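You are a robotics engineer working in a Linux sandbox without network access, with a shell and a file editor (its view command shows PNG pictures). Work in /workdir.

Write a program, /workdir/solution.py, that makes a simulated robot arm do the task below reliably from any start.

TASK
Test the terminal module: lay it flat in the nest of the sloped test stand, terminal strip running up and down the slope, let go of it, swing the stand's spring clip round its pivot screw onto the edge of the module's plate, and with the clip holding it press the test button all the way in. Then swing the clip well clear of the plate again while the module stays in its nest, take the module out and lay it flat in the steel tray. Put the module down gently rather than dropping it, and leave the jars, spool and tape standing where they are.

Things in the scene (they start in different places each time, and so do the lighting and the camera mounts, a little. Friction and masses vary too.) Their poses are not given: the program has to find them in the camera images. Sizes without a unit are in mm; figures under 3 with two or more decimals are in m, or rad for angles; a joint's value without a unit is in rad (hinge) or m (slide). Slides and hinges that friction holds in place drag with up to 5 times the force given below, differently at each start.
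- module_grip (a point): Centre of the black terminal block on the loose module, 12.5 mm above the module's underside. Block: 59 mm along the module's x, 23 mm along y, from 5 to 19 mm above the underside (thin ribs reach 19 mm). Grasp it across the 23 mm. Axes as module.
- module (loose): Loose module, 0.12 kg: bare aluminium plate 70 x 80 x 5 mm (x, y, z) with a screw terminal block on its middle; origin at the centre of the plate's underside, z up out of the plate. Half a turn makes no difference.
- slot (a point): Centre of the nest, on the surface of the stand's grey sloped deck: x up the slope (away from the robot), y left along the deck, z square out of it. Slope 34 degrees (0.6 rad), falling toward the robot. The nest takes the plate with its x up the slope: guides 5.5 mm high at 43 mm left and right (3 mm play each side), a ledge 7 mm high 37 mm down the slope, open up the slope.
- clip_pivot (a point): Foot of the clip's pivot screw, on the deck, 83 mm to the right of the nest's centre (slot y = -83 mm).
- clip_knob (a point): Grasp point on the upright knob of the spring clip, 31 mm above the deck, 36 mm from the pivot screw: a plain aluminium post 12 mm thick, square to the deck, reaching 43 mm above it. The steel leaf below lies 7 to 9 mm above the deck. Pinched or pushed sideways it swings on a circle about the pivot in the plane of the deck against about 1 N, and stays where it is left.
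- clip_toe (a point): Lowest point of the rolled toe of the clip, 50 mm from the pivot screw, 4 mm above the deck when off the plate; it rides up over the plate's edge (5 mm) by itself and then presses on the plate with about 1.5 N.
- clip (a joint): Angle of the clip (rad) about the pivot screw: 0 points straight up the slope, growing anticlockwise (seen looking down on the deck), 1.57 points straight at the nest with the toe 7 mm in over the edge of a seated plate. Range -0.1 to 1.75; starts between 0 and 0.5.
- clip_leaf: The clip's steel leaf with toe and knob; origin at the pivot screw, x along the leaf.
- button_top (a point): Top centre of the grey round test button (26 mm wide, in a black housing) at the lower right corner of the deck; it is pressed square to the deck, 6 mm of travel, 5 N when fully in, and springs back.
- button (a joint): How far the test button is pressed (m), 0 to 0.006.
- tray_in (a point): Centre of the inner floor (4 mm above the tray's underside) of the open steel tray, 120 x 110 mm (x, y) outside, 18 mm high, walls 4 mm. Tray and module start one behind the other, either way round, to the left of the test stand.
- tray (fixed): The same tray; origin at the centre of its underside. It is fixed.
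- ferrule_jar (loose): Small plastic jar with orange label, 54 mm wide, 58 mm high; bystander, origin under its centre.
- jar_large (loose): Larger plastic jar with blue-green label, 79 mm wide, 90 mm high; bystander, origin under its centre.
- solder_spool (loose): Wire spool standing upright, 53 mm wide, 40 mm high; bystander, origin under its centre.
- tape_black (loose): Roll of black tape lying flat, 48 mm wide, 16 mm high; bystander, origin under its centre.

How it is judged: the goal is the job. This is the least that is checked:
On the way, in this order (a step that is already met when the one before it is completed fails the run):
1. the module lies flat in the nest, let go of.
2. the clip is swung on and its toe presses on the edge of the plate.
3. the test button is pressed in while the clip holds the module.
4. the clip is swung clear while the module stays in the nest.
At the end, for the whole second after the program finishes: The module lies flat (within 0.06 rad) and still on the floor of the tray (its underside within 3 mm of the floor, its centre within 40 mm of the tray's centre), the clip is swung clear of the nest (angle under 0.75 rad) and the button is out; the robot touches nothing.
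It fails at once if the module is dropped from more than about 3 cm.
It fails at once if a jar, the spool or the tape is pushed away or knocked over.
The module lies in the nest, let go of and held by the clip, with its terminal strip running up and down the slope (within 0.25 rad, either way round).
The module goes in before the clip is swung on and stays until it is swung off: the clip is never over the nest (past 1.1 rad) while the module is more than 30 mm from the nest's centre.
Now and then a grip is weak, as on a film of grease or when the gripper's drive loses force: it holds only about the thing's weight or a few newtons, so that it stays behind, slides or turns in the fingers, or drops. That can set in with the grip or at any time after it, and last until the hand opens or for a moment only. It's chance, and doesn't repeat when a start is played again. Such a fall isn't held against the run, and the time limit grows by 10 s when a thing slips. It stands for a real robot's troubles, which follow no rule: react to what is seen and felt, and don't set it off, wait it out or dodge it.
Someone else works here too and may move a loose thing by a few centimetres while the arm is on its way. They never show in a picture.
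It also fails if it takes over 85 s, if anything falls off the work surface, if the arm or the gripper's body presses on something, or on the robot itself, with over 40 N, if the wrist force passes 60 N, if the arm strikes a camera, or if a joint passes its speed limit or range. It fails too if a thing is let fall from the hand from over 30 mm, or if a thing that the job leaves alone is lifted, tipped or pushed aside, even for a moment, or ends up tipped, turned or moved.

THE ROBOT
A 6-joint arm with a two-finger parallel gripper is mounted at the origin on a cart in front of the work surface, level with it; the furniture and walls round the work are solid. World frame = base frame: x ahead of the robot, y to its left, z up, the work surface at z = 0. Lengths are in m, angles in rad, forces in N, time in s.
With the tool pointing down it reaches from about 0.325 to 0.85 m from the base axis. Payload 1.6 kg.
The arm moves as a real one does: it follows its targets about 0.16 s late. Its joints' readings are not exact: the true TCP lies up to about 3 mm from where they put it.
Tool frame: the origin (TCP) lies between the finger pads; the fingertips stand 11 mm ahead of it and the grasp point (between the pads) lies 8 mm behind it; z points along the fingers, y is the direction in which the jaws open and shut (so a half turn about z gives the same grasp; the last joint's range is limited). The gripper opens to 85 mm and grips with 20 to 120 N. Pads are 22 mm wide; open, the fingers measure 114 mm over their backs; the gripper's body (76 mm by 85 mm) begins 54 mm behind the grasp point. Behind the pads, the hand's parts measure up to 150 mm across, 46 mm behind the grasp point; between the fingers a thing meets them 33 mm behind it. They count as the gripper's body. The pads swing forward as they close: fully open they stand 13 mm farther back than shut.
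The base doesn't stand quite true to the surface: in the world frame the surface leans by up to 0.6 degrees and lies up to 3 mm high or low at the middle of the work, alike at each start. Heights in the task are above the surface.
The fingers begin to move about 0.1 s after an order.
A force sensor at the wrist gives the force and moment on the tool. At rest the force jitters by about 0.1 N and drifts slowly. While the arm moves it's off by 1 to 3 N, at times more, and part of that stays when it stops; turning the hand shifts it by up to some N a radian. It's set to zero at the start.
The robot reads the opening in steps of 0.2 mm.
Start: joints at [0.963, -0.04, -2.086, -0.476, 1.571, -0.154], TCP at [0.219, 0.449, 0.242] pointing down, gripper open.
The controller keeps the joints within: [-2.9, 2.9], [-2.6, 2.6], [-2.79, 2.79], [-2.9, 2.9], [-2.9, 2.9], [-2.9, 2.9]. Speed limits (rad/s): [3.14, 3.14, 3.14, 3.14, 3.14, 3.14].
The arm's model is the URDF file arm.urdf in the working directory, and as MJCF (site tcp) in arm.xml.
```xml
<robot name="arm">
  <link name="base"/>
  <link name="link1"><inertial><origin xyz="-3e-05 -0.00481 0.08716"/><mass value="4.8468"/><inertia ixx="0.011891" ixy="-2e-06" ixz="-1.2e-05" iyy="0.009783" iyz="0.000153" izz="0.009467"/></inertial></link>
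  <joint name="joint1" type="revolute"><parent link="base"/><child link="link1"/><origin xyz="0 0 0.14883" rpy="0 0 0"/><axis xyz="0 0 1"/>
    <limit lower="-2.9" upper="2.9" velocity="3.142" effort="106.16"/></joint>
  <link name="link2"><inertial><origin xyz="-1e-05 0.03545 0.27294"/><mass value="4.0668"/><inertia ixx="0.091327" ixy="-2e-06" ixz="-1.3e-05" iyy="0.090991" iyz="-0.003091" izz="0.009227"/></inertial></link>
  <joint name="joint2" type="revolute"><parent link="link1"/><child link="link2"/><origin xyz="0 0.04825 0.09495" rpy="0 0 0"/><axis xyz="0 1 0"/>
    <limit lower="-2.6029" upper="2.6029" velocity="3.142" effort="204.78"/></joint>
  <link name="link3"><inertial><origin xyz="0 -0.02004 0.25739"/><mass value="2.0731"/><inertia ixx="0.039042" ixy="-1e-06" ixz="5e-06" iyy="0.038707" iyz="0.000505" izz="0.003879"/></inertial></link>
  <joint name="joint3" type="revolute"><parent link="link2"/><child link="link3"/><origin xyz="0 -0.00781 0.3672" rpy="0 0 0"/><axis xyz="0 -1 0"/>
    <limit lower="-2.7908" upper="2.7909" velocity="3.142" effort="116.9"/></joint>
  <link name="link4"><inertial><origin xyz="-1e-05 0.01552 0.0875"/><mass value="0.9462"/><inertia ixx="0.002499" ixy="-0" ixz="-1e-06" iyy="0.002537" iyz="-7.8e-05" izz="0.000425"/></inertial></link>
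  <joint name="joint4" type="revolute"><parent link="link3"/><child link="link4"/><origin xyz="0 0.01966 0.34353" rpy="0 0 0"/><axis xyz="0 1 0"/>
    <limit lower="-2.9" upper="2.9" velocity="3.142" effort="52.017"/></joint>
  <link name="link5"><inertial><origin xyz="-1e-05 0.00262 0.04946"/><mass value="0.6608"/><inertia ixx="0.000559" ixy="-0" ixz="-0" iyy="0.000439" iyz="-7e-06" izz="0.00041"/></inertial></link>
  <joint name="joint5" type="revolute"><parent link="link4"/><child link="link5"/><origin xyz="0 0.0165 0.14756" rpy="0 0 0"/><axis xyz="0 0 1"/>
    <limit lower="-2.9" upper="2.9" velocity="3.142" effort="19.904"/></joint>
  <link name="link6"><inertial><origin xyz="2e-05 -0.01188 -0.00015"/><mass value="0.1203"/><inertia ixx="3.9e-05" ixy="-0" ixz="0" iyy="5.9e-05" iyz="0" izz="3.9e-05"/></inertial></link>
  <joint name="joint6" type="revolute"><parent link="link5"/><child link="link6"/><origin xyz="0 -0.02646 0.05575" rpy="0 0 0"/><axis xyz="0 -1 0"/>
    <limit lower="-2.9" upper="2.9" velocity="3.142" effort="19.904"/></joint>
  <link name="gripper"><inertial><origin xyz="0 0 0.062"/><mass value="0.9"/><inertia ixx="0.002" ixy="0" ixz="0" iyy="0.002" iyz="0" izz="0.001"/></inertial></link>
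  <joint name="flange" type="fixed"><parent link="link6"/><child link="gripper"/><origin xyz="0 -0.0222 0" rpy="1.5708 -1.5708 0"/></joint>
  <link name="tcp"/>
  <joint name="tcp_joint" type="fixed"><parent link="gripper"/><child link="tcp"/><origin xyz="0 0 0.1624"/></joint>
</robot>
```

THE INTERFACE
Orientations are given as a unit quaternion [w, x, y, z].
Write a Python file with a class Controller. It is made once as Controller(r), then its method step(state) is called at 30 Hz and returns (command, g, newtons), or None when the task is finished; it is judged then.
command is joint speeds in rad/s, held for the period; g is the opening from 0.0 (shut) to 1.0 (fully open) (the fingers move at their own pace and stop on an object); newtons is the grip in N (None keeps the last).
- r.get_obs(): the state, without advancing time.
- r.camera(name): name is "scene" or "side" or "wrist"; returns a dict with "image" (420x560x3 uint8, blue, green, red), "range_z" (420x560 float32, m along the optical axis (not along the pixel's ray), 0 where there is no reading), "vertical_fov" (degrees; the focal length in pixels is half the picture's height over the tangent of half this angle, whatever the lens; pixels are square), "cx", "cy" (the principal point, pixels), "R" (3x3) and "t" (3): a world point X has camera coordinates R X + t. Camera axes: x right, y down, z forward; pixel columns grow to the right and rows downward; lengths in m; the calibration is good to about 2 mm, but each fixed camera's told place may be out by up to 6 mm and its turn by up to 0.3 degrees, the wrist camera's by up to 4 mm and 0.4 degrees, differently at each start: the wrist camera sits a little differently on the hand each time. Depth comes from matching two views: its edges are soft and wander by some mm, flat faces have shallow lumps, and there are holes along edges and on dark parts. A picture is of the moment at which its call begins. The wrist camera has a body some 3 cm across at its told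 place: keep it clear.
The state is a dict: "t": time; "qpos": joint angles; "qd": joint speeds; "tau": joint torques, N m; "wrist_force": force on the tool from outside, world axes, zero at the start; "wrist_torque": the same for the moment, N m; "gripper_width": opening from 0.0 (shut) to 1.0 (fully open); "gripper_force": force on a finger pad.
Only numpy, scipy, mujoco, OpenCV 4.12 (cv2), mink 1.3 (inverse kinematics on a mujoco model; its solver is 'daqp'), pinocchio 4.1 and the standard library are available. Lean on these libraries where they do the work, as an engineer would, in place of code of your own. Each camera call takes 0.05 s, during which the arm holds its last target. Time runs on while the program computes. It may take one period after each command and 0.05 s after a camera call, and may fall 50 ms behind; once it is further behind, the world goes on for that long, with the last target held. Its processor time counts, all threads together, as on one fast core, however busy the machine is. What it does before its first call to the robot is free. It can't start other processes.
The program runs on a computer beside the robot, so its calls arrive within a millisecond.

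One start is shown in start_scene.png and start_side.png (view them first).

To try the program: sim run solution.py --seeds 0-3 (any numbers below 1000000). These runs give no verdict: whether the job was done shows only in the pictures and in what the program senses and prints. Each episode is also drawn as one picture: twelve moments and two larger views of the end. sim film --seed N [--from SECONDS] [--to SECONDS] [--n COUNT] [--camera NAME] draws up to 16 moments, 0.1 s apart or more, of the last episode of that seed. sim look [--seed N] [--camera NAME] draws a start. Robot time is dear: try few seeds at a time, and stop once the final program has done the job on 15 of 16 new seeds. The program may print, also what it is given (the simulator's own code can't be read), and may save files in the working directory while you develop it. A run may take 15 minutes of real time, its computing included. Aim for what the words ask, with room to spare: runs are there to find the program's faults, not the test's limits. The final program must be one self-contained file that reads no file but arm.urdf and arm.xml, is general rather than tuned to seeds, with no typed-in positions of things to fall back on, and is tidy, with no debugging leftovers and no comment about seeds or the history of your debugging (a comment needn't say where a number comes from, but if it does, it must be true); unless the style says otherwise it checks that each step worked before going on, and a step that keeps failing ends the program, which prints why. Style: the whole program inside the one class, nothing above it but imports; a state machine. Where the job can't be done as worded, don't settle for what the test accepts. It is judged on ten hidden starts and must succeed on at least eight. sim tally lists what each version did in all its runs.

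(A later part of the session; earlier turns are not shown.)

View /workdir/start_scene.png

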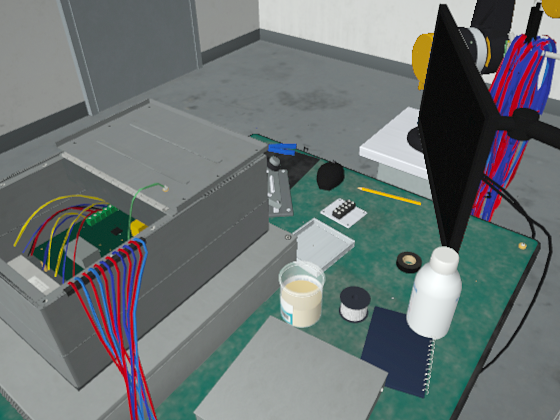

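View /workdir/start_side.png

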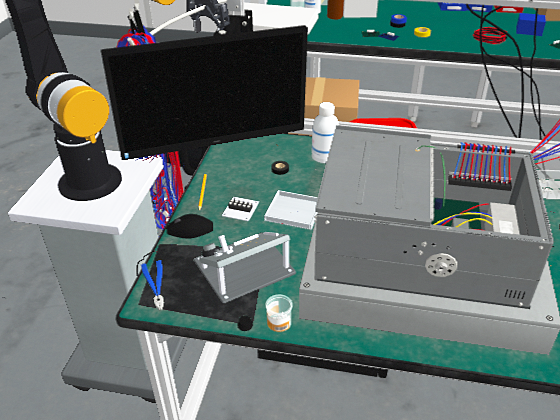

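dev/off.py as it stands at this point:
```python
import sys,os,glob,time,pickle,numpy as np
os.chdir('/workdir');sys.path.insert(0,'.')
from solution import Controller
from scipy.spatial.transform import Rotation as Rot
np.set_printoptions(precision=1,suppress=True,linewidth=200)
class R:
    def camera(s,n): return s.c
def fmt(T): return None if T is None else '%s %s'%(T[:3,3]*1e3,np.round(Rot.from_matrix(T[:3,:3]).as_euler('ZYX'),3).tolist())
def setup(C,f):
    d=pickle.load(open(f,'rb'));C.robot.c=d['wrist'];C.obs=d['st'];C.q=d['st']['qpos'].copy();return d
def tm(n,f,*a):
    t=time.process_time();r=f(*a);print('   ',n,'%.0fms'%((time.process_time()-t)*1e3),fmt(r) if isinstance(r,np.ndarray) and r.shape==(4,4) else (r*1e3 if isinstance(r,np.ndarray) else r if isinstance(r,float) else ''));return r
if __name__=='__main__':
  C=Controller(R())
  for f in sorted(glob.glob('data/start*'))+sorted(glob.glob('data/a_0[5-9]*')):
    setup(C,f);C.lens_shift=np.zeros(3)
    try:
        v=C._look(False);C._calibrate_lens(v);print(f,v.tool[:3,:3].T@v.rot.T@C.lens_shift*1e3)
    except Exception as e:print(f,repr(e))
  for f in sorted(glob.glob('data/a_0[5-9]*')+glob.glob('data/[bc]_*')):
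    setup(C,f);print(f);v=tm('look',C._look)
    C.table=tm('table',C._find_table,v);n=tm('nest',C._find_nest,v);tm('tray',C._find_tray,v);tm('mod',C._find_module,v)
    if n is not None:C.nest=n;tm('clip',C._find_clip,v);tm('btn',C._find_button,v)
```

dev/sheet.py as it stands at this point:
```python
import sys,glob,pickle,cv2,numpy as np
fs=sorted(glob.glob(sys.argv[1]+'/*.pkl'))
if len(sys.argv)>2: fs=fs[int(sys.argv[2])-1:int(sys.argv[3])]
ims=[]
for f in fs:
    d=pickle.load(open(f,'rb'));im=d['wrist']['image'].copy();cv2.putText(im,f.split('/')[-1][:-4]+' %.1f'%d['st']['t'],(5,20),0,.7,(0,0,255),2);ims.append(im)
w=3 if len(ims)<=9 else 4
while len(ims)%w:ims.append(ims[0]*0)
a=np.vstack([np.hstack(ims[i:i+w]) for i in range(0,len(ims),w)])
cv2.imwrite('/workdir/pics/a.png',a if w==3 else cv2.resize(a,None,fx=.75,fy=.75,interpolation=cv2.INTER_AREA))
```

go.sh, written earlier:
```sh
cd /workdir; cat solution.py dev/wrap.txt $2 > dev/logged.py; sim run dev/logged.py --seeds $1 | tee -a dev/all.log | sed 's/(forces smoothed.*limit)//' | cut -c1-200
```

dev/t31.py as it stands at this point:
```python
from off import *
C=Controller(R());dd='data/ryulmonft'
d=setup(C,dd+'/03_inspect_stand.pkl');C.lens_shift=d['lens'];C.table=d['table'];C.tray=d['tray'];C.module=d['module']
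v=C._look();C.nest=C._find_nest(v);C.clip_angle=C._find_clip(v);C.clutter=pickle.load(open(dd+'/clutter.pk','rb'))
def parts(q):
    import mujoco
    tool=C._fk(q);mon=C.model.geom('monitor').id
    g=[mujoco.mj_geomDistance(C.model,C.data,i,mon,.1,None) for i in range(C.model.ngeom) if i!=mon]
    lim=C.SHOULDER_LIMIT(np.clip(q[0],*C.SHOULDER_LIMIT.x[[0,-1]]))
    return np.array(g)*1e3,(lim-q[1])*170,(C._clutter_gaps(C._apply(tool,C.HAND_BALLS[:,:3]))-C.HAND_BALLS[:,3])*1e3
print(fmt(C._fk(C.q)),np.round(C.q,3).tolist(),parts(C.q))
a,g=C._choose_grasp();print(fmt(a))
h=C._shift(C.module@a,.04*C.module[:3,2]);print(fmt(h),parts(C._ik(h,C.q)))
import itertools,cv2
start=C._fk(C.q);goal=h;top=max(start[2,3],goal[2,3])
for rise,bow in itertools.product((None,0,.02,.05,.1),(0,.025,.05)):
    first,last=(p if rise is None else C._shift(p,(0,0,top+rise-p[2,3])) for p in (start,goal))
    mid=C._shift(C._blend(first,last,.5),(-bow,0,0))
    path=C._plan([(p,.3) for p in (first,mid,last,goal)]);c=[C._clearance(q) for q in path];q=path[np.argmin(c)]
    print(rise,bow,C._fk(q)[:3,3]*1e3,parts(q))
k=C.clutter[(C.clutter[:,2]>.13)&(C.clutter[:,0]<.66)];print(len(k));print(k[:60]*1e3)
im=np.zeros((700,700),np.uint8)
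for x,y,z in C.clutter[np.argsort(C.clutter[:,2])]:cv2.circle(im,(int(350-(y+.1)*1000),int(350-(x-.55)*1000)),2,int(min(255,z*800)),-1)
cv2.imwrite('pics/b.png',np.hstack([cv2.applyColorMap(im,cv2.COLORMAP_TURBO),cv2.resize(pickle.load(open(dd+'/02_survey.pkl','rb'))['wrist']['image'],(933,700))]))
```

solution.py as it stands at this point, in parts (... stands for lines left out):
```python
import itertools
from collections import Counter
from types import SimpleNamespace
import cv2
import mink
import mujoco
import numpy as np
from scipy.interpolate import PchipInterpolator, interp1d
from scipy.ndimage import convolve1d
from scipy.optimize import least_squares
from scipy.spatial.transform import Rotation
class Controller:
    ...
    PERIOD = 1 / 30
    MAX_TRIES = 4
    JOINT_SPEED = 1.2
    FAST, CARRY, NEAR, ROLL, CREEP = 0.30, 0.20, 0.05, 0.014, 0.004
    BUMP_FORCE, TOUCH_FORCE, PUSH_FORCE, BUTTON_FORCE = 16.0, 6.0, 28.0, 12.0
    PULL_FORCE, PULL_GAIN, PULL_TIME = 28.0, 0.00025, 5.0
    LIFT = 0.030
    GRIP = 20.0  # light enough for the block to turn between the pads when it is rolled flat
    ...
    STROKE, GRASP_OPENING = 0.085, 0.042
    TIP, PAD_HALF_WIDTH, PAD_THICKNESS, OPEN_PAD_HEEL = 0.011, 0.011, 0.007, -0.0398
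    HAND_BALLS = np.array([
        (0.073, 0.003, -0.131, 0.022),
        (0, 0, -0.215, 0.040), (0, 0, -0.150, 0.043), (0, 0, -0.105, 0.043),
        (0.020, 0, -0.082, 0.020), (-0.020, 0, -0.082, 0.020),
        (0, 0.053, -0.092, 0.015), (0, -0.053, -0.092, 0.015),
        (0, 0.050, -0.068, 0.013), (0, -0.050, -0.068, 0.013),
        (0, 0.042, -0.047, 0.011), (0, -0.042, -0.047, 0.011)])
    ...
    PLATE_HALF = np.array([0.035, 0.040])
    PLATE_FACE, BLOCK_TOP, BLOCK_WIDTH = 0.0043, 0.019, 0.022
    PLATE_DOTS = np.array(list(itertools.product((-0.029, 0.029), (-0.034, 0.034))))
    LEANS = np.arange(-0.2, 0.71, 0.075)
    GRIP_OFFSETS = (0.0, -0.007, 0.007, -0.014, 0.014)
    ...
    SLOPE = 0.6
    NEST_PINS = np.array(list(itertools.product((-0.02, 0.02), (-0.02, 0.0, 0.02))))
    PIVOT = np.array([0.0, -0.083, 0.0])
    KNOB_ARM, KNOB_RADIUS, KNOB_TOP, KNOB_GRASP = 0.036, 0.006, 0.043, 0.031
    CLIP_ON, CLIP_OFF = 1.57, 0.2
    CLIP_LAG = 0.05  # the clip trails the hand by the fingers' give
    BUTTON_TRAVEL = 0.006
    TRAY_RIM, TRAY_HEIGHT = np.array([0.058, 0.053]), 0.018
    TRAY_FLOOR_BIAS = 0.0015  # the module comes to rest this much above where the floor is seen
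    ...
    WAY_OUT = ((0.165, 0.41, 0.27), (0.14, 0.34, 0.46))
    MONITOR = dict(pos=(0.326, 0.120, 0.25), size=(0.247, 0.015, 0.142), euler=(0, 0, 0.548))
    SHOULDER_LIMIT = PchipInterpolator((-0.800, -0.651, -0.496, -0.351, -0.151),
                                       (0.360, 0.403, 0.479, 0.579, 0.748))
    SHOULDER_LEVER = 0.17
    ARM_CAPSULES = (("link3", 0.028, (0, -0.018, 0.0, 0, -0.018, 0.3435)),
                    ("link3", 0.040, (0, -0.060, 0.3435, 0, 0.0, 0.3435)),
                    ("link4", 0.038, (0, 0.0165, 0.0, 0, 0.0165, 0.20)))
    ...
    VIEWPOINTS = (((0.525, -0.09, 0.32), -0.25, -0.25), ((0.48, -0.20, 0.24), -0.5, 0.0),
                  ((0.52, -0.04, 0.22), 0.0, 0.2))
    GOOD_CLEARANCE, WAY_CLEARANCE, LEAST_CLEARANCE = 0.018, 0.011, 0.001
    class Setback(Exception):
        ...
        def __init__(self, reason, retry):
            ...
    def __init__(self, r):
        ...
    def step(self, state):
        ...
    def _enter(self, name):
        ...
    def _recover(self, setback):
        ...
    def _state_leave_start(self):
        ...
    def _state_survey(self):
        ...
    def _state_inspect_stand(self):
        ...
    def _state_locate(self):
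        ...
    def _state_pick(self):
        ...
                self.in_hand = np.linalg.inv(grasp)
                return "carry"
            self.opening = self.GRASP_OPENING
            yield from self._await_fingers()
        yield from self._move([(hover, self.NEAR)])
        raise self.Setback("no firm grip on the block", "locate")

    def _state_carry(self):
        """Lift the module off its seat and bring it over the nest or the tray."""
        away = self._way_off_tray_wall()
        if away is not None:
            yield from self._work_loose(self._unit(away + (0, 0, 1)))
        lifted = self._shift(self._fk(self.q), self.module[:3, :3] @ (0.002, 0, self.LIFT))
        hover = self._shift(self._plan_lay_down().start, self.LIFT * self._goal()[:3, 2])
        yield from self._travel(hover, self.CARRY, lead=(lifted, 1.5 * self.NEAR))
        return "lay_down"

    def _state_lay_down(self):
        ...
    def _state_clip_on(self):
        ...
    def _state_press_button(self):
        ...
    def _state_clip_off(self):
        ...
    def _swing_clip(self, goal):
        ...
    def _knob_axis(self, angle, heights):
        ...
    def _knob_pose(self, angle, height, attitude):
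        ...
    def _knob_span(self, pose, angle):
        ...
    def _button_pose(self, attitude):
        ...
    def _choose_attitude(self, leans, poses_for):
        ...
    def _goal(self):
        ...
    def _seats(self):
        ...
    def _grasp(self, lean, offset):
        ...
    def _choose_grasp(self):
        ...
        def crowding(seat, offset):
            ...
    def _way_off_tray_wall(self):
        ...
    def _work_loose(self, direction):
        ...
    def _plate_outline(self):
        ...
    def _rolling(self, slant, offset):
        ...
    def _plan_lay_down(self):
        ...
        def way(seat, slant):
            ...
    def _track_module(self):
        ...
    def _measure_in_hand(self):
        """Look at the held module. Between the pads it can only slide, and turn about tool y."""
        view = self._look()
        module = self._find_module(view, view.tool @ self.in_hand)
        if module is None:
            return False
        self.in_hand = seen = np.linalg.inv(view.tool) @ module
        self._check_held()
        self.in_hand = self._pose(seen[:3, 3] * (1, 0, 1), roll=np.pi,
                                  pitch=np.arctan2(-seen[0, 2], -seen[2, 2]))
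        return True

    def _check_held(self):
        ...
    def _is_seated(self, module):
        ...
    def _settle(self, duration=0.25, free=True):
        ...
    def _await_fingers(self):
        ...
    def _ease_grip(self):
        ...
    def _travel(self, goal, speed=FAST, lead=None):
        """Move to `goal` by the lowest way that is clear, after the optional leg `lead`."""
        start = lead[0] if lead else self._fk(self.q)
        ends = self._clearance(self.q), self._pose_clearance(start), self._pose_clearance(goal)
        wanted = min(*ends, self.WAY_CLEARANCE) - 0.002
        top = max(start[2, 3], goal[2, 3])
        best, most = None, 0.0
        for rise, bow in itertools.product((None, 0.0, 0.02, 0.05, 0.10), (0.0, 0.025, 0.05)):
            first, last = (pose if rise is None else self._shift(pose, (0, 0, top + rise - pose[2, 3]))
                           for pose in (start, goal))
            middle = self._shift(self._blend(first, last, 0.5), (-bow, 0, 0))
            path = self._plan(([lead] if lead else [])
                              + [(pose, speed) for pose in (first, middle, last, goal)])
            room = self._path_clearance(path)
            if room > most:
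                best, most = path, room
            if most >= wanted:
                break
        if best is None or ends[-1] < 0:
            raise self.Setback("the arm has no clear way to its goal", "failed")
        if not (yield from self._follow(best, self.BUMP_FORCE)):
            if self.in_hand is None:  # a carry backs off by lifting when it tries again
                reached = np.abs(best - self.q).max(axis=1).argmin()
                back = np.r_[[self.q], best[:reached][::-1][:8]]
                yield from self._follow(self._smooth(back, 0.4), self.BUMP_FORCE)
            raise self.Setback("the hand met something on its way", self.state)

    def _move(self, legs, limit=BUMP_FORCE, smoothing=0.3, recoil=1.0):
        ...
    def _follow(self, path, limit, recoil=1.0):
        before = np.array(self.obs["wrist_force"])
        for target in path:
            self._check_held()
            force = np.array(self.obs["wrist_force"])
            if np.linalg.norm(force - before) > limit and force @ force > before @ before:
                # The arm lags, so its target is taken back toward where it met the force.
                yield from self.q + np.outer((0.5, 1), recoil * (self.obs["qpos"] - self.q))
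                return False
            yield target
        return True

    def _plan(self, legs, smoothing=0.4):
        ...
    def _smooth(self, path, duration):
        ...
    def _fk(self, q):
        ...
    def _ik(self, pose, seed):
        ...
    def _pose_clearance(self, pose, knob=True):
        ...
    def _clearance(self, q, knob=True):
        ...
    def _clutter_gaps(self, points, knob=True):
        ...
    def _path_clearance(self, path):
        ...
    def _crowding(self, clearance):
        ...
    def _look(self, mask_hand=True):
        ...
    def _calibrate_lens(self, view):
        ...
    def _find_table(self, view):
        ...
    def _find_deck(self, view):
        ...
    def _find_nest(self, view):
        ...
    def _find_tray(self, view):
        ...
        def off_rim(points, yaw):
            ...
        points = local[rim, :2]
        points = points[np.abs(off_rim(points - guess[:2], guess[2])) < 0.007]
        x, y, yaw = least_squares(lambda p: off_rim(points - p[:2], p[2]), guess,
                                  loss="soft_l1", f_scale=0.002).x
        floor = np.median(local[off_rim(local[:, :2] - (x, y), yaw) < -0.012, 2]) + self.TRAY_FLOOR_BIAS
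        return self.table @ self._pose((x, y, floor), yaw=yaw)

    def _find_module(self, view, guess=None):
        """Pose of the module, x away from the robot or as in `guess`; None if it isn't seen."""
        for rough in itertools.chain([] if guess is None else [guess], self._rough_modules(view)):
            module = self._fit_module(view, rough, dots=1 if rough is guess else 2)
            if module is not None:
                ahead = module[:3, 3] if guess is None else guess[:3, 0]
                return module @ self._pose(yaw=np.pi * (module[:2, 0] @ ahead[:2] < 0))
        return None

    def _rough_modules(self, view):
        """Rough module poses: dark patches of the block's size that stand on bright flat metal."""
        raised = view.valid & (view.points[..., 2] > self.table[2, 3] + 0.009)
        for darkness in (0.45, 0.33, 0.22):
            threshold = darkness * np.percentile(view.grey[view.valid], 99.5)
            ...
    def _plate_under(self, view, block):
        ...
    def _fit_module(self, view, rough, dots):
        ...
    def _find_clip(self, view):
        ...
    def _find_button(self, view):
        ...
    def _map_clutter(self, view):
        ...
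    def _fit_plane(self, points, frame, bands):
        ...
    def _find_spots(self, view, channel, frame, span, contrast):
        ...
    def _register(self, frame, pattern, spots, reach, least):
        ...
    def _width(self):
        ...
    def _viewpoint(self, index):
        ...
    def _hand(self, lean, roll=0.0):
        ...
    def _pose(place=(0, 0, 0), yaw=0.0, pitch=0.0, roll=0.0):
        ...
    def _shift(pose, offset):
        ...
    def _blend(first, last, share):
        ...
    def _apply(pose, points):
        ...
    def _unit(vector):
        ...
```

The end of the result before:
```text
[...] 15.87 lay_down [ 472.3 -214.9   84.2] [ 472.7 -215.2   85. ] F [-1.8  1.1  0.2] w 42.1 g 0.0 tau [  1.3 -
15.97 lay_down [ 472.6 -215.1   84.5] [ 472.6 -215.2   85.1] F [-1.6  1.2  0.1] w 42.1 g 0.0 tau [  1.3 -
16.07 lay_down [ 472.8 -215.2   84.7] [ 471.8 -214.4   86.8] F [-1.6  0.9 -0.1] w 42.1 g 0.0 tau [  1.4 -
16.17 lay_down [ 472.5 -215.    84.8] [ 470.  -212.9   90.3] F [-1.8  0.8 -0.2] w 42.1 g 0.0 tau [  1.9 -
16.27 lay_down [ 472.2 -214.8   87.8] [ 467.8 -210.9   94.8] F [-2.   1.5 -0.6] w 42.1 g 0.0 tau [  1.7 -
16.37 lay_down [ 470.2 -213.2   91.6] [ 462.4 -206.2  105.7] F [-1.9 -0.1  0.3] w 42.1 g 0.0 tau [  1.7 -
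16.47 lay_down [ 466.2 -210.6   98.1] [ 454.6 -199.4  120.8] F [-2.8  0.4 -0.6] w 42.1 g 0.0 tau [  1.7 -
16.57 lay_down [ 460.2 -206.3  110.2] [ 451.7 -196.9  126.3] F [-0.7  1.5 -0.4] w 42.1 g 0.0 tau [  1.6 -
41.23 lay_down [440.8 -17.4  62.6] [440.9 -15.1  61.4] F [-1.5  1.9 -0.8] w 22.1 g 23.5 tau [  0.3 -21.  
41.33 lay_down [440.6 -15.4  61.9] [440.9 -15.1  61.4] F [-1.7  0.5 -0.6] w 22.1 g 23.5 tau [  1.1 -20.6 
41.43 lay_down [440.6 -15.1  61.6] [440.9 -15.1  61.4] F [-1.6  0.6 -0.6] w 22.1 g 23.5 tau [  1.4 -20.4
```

```bash
cd /workdir && python - <<'E'
s=open('solution.py').read()
def rep(a,b):
    global s
    assert s.count(a)==1,a
    s=s.replace(a,b)
rep('''            if np.linalg.norm(force - before) > limit and force @ force > before @ before:
''','''            if np.linalg.norm(before) > max(np.linalg.norm(force), self.TOUCH_FORCE):
                before = force  # a load that eases off is no bump
            if np.linalg.norm(force - before) > limit:
''')
open('solution.py','w').write(s)
E
cat > dev/t32.py <<'E'
from off import *
for dd in sorted(glob.glob('data/r*')):
    fs=sorted(glob.glob(dd+'/0[23]_*.pkl'))
    if len(fs)<2:continue
    C=Controller(R());out=[]
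    for f in fs:
        d=setup(C,f);C.lens_shift=d['lens'];v=C._look()
        if C.table is None:C.table=C._find_table(v)
        C._map_clutter(v)
    k=C.clutter;old=pickle.load(open(dd+'/clutter.pk','rb'))
    N=C._find_nest(v);loc=C._apply(np.linalg.inv(N),k)
    odd=k[(k[:,0]<.60)&(k[:,0]>.38)&(k[:,1]<.07)&(k[:,1]>-.33)&((loc[:,2]>.05)|(np.abs(loc[:,0])>.09)|(loc[:,1]>.075)|(loc[:,1]<-.14))]
    print(dd,len(k),len(old),len(odd),odd[np.argsort(-odd[:,2])][:3].ravel()*1e3)
E
cd dev; OMP_NUM_THREADS=1 python t32.py
```

```text
data/r17709151 2748 2749 0 []
data/r17808404 2748 2745 0 []
data/r18200578 2797 2766 0 []
data/r18468694 2875 2844 0 []
data/r18468695 2745 2709 0 []
data/r34xweqf0 2749 2717 0 []
data/r5d0qgnpm 2830 2797 0 []
data/r65kojvsc 2797 2764 0 []
data/r6o_cyyn3 2777 2752 0 []
data/r6zs3t07h 2689 2657 0 []
data/r9gd1ti75 2715 2681 0 []
data/rbbq4r6sw 2964 2939 0 []
data/rbtn3becp 2709 2680 0 []
data/rduw9l0fo 2706 2677 0 []
data/rg63squj7 2828 2797 0 []
data/ri3k5whl7 2828 2795 0 []
data/ri5rxu1lr 2721 2687 0 []
data/rll0lxyya 2705 2676 0 []
data/rqa2s7v5x 2964 2939 0 []
data/rug8yqc5s 2719 2688 0 []
data/rv3ps7ra2 2651 2611 0 []
data/rwffjvody 2884 2853 0 []
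data/ryulmonft 2933 2899 0 []
data/ryzl9nul3 2794 2761 0 []
data/rzt3h03de 2692 2653 0 []
```

```bash
cd /workdir && python - <<'E'
s=open('solution.py').read()
def rep(a,b):
    global s
    assert s.count(a)==1,a
    s=s.replace(a,b)
rep('''        wanted = min(*ends, self.WAY_CLEARANCE) - 0.002
        top = max(start[2, 3], goal[2, 3])
        best, most = None, 0.0
''','''        tightest = min(*ends, self.WAY_CLEARANCE)
        wanted = tightest - min(0.002, abs(tightest) / 2)
        top = max(start[2, 3], goal[2, 3])
        best, most = None, -np.inf
''')
rep("        if best is None or ends[-1] < 0:\n","        if most < min(wanted, 0) or ends[-1] < 0:\n")
rep('''        module = self._find_module(view, view.tool @ self.in_hand)
''','''        pinch = self._pose((0, 0, self.TIP - 0.005))
        module = self._find_module(view, *(
            view.tool @ pinch @ self._pose(pitch=swing) @ np.linalg.inv(pinch) @ self.in_hand
            for swing in (0.0, -0.4, 0.4, -0.8, 0.8)))
''')
rep('''    def _find_module(self, view, guess=None):
        """Pose of the module, x away from the robot or as in `guess`; None if it isn't seen."""
        for rough in itertools.chain([] if guess is None else [guess], self._rough_modules(view)):
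            module = self._fit_module(view, rough, dots=1 if rough is guess else 2)
            if module is not None:
                ahead = module[:3, 3] if guess is None else guess[:3, 0]
                return module @ self._pose(yaw=np.pi * (module[:2, 0] @ ahead[:2] < 0))
        return None
''','''    def _find_module(self, view, *guesses):
        """Pose of the module, x away from the robot or as guessed; None if it isn't seen."""
        for rough, dots in itertools.chain(zip(guesses, itertools.repeat(1)),
                                           zip(self._rough_modules(view), itertools.repeat(2))):
            module = self._fit_module(view, rough, dots)
            if module is not None:
                ahead = guesses[0][:3, 0] if guesses else module[:3, 3]
                return module @ self._pose(yaw=np.pi * (module[:2, 0] @ ahead[:2] < 0))
        return None
''')
open('solution.py','w').write(s)
E
cat > dev/loosen.txt <<'E'
    # dev only: slacken the jaws for a while in mid-carry, so that the module swings
    def _follow(s, path, limit, recoil=1.0):
        w = s._width(); slack = 0
        for i, q in enumerate(itertools.count()):
            break
        gen = super()._follow(path, limit, recoil); i = 0
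        while True:
            try: t = next(gen)
            except StopIteration as e:
                if s.state == 'carry' and s.in_hand is not None: s.opening = 0.0
                return e.value
            i += 1
            if s.state == 'carry' and i > len(path) - 14:
                for k in range(60 if i == len(path) - 13 else 0): pass
            yield t
    def _state_carry(s):
        n = yield from super()._state_carry()
        yield from s._settle()
        w = s._width()
        for slack in np.arange(.0003, .0016, .00005):
            s.opening = w + slack
            yield from s._settle(0.13 if slack > .00031 else .3, free=False)
            if s.obs['gripper_force'] < 3.0: break
        print('   loosened to', s.obs['gripper_force'], slack)
        yield from s._settle(0.3, free=False)
        s.opening = 0.0
        yield from s._settle(0.3, free=False)
        return n
    def _measure_in_hand(s):
        ok = super()._measure_in_hand(); print('     in hand', ok, fmt(np.linalg.inv(s.in_hand))); return ok
E
python - <<'E'
t=open('/workdir/dev/loosen.txt').read()
open('/workdir/dev/loosen.txt','w').write(t[t.index('    def _state_carry'):])
E
bash dev/go.sh 31 | grep -v -E "leave_start|printed|drawn"; bash dev/go.sh 33 dev/loosen.txt | grep -v -E "attitude|leave_start|printed|drawn"
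```

```text
seed 31: ran (64.05 s, 2.25 s of it while the program computed)
  peaks : {'wrist_N': 17.71, 'joint_speed': 0.38}; upsets: ['module was moved 18 mm at 6.4 s']
    /workdir/data/r_n9h_1c1
    3.8 survey [clr 1000 Fmax 2] lens [-2.8  1.3  0.2] tray [435.3 -44.1   9. ] [0.125, 0.014, -0.001] mod [562.1 -27.1   2.7] [-0.221, 0.01, -0.004]
    5.6 inspect_stand [clr 23 Fmax 7] nest [ 520.2 -241.1   67.3] [-0.695, -0.586, -0.009] clip 0.11 btn [-42.1 -83.   22.1]
    10.2 pick [clr 13 Fmax 5] tool in module [-13.5   0.   21.2] [0.0, 0.1, 3.142] w 22.1
    10.8 s, carry: the module has slipped from the fingers; going on with locate
    10.8 carry [clr 20 Fmax 3] tool in module [-13.5   0.   21.2] [0.0, 0.1, 3.142] w 16.9
    12.3 locate [clr 16 Fmax 3] in goal [-132.9  206.3   13.4] [0.563, 0.516, 0.304]
    15.1 pick [clr 16 Fmax 3] tool in module [-13.5   0.   21.2] [0.0, 0.1, 3.142] w 22.1
    17.1 carry [clr 11 Fmax 5] tool in module [-13.5   0.   21.2] [0.0, 0.1, 3.142] w 22.1
    23.7 lay_down [clr 2 Fmax 15] in goal [2.3 0.1 0.4] [-0.0, -0.002, 0.0]
    24.0 locate [clr 23 Fmax 3] in goal [-1.7 -0.3  0.6] [-0.001, -0.001, -0.0]
         attitude [0.55, -0.2]
    29.6 clip_on [clr 4 Fmax 9] clip 1.49
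         attitude [0.65, -0.4]
    37.1 press_button [clr 5 Fmax 17] 
         attitude [0.55, -0.2]
    43.5 clip_off [clr 6 Fmax 16] clip 0.19
    43.9 locate [clr 26 Fmax 2] in goal [  56.8 -205.2   58.3] [-0.829, -0.594, 0.007]
    48.6 s, pick: no firm grip on the block; going on with locate
    48.6 pick [clr 7 Fmax 5] 
    48.9 locate [clr 27 Fmax 3] in goal [  57.7 -205.    58.6] [-0.827, -0.596, 0.005]
    53.2 s, pick: no firm grip on the block; going on with locate
    53.2 pick [clr 7 Fmax 3] 
    53.5 locate [clr 27 Fmax 2] in goal [  58.  -204.8   58.7] [-0.827, -0.596, 0.004]
    58.0 s, pick: no firm grip on the block; going on with locate
    58.0 pick [clr 7 Fmax 3] 
    58.2 locate [clr 27 Fmax 3] in goal [  58.3 -204.5   58.6] [-0.83, -0.597, 0.006]
    62.8 s, pick: no firm grip on the block; giving up
    62.8 pick [clr 7 Fmax 3] 
1 run
seed 33: ran (54.59 s, 0.81 s of it while the program computed)
  peaks : {'wrist_N': 19.35, 'joint_speed': 0.38}; upsets: ['module was moved 18 mm at 6.4 s']
    /workdir/data/ryhv4n0as
    3.8 survey [clr 1000 Fmax 1] lens [-0.3  2.9 -0.6] tray [434.2 -22.5   7.8] [-0.106, 0.01, 0.003] mod [548.1 -11.8   2.3] [0.036, 0.002, 0.006]
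    5.5 inspect_stand [clr 38 Fmax 4] nest [ 497.3 -214.    67.2] [-0.767, -0.589, 0.0] clip 0.16 btn [-41.4 -84.1  21.7]
    10.1 pick [clr 13 Fmax 5] tool in module [-12.6   0.   21. ] [0.0, 0.25, 3.142] w 22.1
       loosened to 2.997465245425701 0.0007000000000000001
    15.7 carry [clr 18 Fmax 5] tool in module [-12.6   0.   21. ] [0.0, 0.25, 3.142] w 22.1
         in hand True [-12.5  -0.   21. ] [0.0, 0.246, 3.142]
         in hand True [-10.3  -0.   20.3] [0.0, 0.625, 3.142]
    21.7 lay_down [clr 13 Fmax 17] in goal [ 2.3 -0.5  0.7] [0.0, -0.0, -0.001]
    21.9 locate [clr 36 Fmax 2] in goal [-1.7 -0.6  0.6] [-0.001, -0.003, -0.001]
    27.4 clip_on [clr 16 Fmax 6] clip 1.55
    34.7 press_button [clr 14 Fmax 19] 
    41.1 clip_off [clr 17 Fmax 13] clip 0.17
    41.5 locate [clr 40 Fmax 1] in goal [  81.  -181.7   60.3] [-0.665, -0.598, 0.006]
    44.5 pick [clr 15 Fmax 8] tool in module [ 3.5  0.  23. ] [0.0, 0.7, 3.142] w 22.1
       loosened to 2.6742028445005417 0.0007000000000000001
    48.5 carry [clr 15 Fmax 7] tool in module [ 3.5  0.  23. ] [0.0, 0.7, 3.142] w 22.1
         in hand True [ 3.4 -0.  23. ] [0.0, 0.703, 3.142]
         in hand True [ 3.2 -0.  21.8] [0.0, 0.704, 3.142]
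    52.5 lay_down [clr 30 Fmax 8] in goal [ 0.4 -0.   0.4] [0.001, -0.001, 0.0]
    53.3 s: the module is tested and lies in the tray
    53.3 locate [clr 38 Fmax 4] in goal [0.4 0.2 0.3] [-0.003, -0.003, 0.004]
1 run
```

```bash
cd /workdir && ls data/r_n9h_1c1; awk '$1>45.5 && $1<48.2' data/r_n9h_1c1/log.txt | awk 'NR%3==0' | cut -c1-120; python dev/sheet.py data/r_n9h_1c1 13 21
cat > dev/t33.py <<'E'
from off import *
C=Controller(R())
for f in sorted(glob.glob(sys.argv[1]+'/*.pkl'))[int(sys.argv[2])-1:int(sys.argv[3])]:
    d=setup(C,f);C.lens_shift=d['lens'];v=C._look();C.table=d['table']
    m=C._find_module(v,d['module'])
    print(f,'tool in guess',fmt(np.linalg.inv(d['module'])@v.tool),'found in nest',None if m is None else fmt(np.linalg.inv(d['nest'])@m))
E
cd dev; OMP_NUM_THREADS=1 python t33.py data/r_n9h_1c1 16 21
```

View /workdir/pics/a.png

```text
01_survey.pkl
02_survey.pkl
03_inspect_stand.pkl
04_pick.pkl
05_pick.pkl
06_pick.pkl
07_locate.pkl
08_pick.pkl
09_pick.pkl
10_lay_down.pkl
11_lay_down.pkl
12_locate.pkl
13_clip_on.pkl
14_press_button.pkl
15_press_button.pkl
16_clip_off.pkl
17_locate.pkl
18_pick.pkl
19_pick.pkl
20_locate.pkl
21_pick.pkl
22_pick.pkl
23_locate.pkl
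24_pick.pkl
25_pick.pkl
26_locate.pkl
27_pick.pkl
28_pick.pkl
clutter.pk
log.txt
45.58 pick [ 485.3 -211.9  113.5] [ 486.4 -212.5  111.8] F [ 0.4 -1.8  0.1] w 42.1 g 0.0 tau [  1.1 -16.9  11.3]
45.68 pick [ 485.1 -211.7  112.2] [ 488.3 -214.   108.3] F [ 0.  -1.8  0.4] w 42.1 g 0.0 tau [  0.6 -16.4  13.9]
45.78 pick [ 485.6 -212.   109.3] [ 490.4 -215.7  104.3] F [-0.3 -1.8  0.1] w 42.1 g 0.0 tau [ -0.6 -17.   17. ]
45.88 pick [ 488.  -213.3  106.3] [ 492.5 -217.3  100.3] F [ 0.3 -0.8  0.8] w 42.1 g 0.0 tau [ -1.9 -17.3  16.4]
45.98 pick [ 490.4 -215.   102.8] [ 494.5 -219.    96.3] F [ 0.5 -1.5 -0.4] w 42.1 g 0.0 tau [ -1.8 -17.7  16.4]
46.08 pick [ 492.6 -216.9   99. ] [ 496.7 -220.7   92.3] F [-0.5 -2.4 -0.3] w 42.1 g 0.0 tau [ -1.8 -18.1  16.3]
46.18 pick [ 494.8 -218.9   95.2] [ 498.8 -222.4   88.4] F [ 0.1 -2.6 -0.6] w 42.1 g 0.0 tau [ -1.8 -18.3  16.2]
46.28 pick [ 496.9 -220.8   91.4] [ 500.8 -224.    84.4] F [ 0.2 -2.9  0.6] w 42.1 g 0.0 tau [ -1.8 -18.6  16.1]
46.38 pick [ 499.  -222.6   87.4] [ 502.4 -225.3   81.3] F [-0.1 -2.6  0.1] w 42.1 g 0.0 tau [ -1.8 -18.9  16. ]
46.48 pick [ 500.8 -224.2   83.8] [ 502.9 -225.7   80.3] F [ 0.9 -2.1 -0. ] w 42.1 g 0.0 tau [ -1.7 -19.8  15.9]
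46.58 pick [ 502.  -225.2   81.4] [ 502.9 -225.7   80.3] F [ 0.2 -2.2 -0.3] w 42.1 g 0.0 tau [ -1.6 -20.   15.9]
46.68 pick [ 502.5 -225.6   80.5] [ 502.9 -225.7   80.3] F [ 0.  -1.6  0.1] w 42.1 g 0.0 tau [ -1.7 -19.6  15.8]
46.83 pick [ 502.7 -225.8   80.3] [ 502.8 -225.7   80.3] F [-0.1 -2.  -0.1] w 42.1 g 0.0 tau [ -1.8 -19.3  15.8]
46.93 pick [ 502.8 -225.8   80.3] [ 502.8 -225.7   80.3] F [ 0.1 -2.1  0.1] w 38.4 g 0.0 tau [ -1.8 -19.3  15.8]
47.03 pick [ 503.  -226.1   80.6] [ 502.8 -225.7   80.3] F [ 0.  -2.4  3.3] w 25.4 g 16.5 tau [ -1.8 -19.2  13.8]
47.13 pick [ 503.1 -226.1   80.6] [ 502.8 -225.7   80.3] F [-0.5 -2.   2.6] w 25.4 g 16.8 tau [ -1.7 -19.   14.5]
47.23 pick [ 503.1 -226.1   80.6] [ 502.8 -225.7   80.3] F [-0.3 -2.1  2.7] w 25.4 g 16.9 tau [ -1.7 -18.9  14.1]
47.33 pick [ 503.1 -226.    80.5] [ 502.8 -225.7   80.3] F [ 0.2 -2.3 -0. ] w 38.6 g 0.0 tau [ -1.6 -19.2  13.7]
47.43 pick [ 503.1 -226.    80.5] [ 502.8 -225.7   80.3] F [ 0.3 -2.1  0.2] w 42.1 g 0.0 tau [ -1.6 -19.1  13.3]
47.53 pick [ 503.1 -226.    80.5] [ 502.8 -225.7   80.3] F [ 0.3 -2.1  0.2] w 42.1 g 0.0 tau [ -1.6 -19.2  13. ]
47.63 pick [ 503.1 -226.    80.5] [ 502.3 -225.3   81.3] F [ 0.4 -2.1  0.2] w 42.1 g 0.0 tau [ -1.6 -19.8  12.5]
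47.73 pick [ 502.9 -225.9   80.3] [ 500.7 -223.9   84.5] F [ 0.1 -2.  -0.1] w 42.1 g 0.0 tau [ -1.2 -30.3  10.1]
47.83 pick [ 501.6 -225.2   81.3] [ 498.5 -222.2   88.7] F [ 0.5 -1.6 -0.3] w 42.1 g 0.0 tau [ -0.2 -31.1  10.5]
47.93 pick [ 499.8 -224.2   84.8] [ 496.3 -220.4   92.8] F [ 0.5 -2.3 -0. ] w 42.1 g 0.0 tau [  1.5 -29.9  10.4]
48.03 pick [ 497.8 -222.7   89. ] [ 494.1 -218.6   96.9] F [ 0.6 -2.6 -0.5] w 42.1 g 0.0 tau [  1.7 -29.3  10.5]
48.13 pick [ 495.7 -220.7   93.3] [ 492.  -216.8  101. ] F [-0.2 -2.2 -0.9] w 42.1 g 0.0 tau [  1.6 -28.9  10.6]
data/r_n9h_1c1/16_clip_off.pkl tool in guess [ 65.9 -66.   82.1] [0.152, 0.572, 3.022] found in nest [-2.1 -0.9  0.7] [-0.003, 0.0, 0.002]
data/r_n9h_1c1/17_locate.pkl tool in guess [ 66.1 -66.   82.3] [0.151, 0.572, 3.022] found in nest [-2.1 -0.9  0.7] [-0.002, 0.001, 0.002]
data/r_n9h_1c1/18_pick.pkl tool in guess [-9.9  0.5 63.2] [0.249, 0.699, 3.141] found in nest [-1.5 -0.3  0.7] [-0.0, -0.002, 0.0]
data/r_n9h_1c1/19_pick.pkl tool in guess [-10.6   0.7  23.2] [0.249, 0.7, 3.141] found in nest [-1.6 -0.2  0.5] [-0.001, -0.003, 0.002]
data/r_n9h_1c1/20_locate.pkl tool in guess [-11.    0.1  63. ] [0.249, 0.704, -3.141] found in nest [-1.6 -0.1  0.6] [-0.0, -0.001, 0.001]
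data/r_n9h_1c1/21_pick.pkl tool in guess [-11.3   0.8  63.1] [0.25, 0.701, -3.141] found in nest [-1.5 -0.1  0.7] [-0.0, -0.002, 0.001]
```

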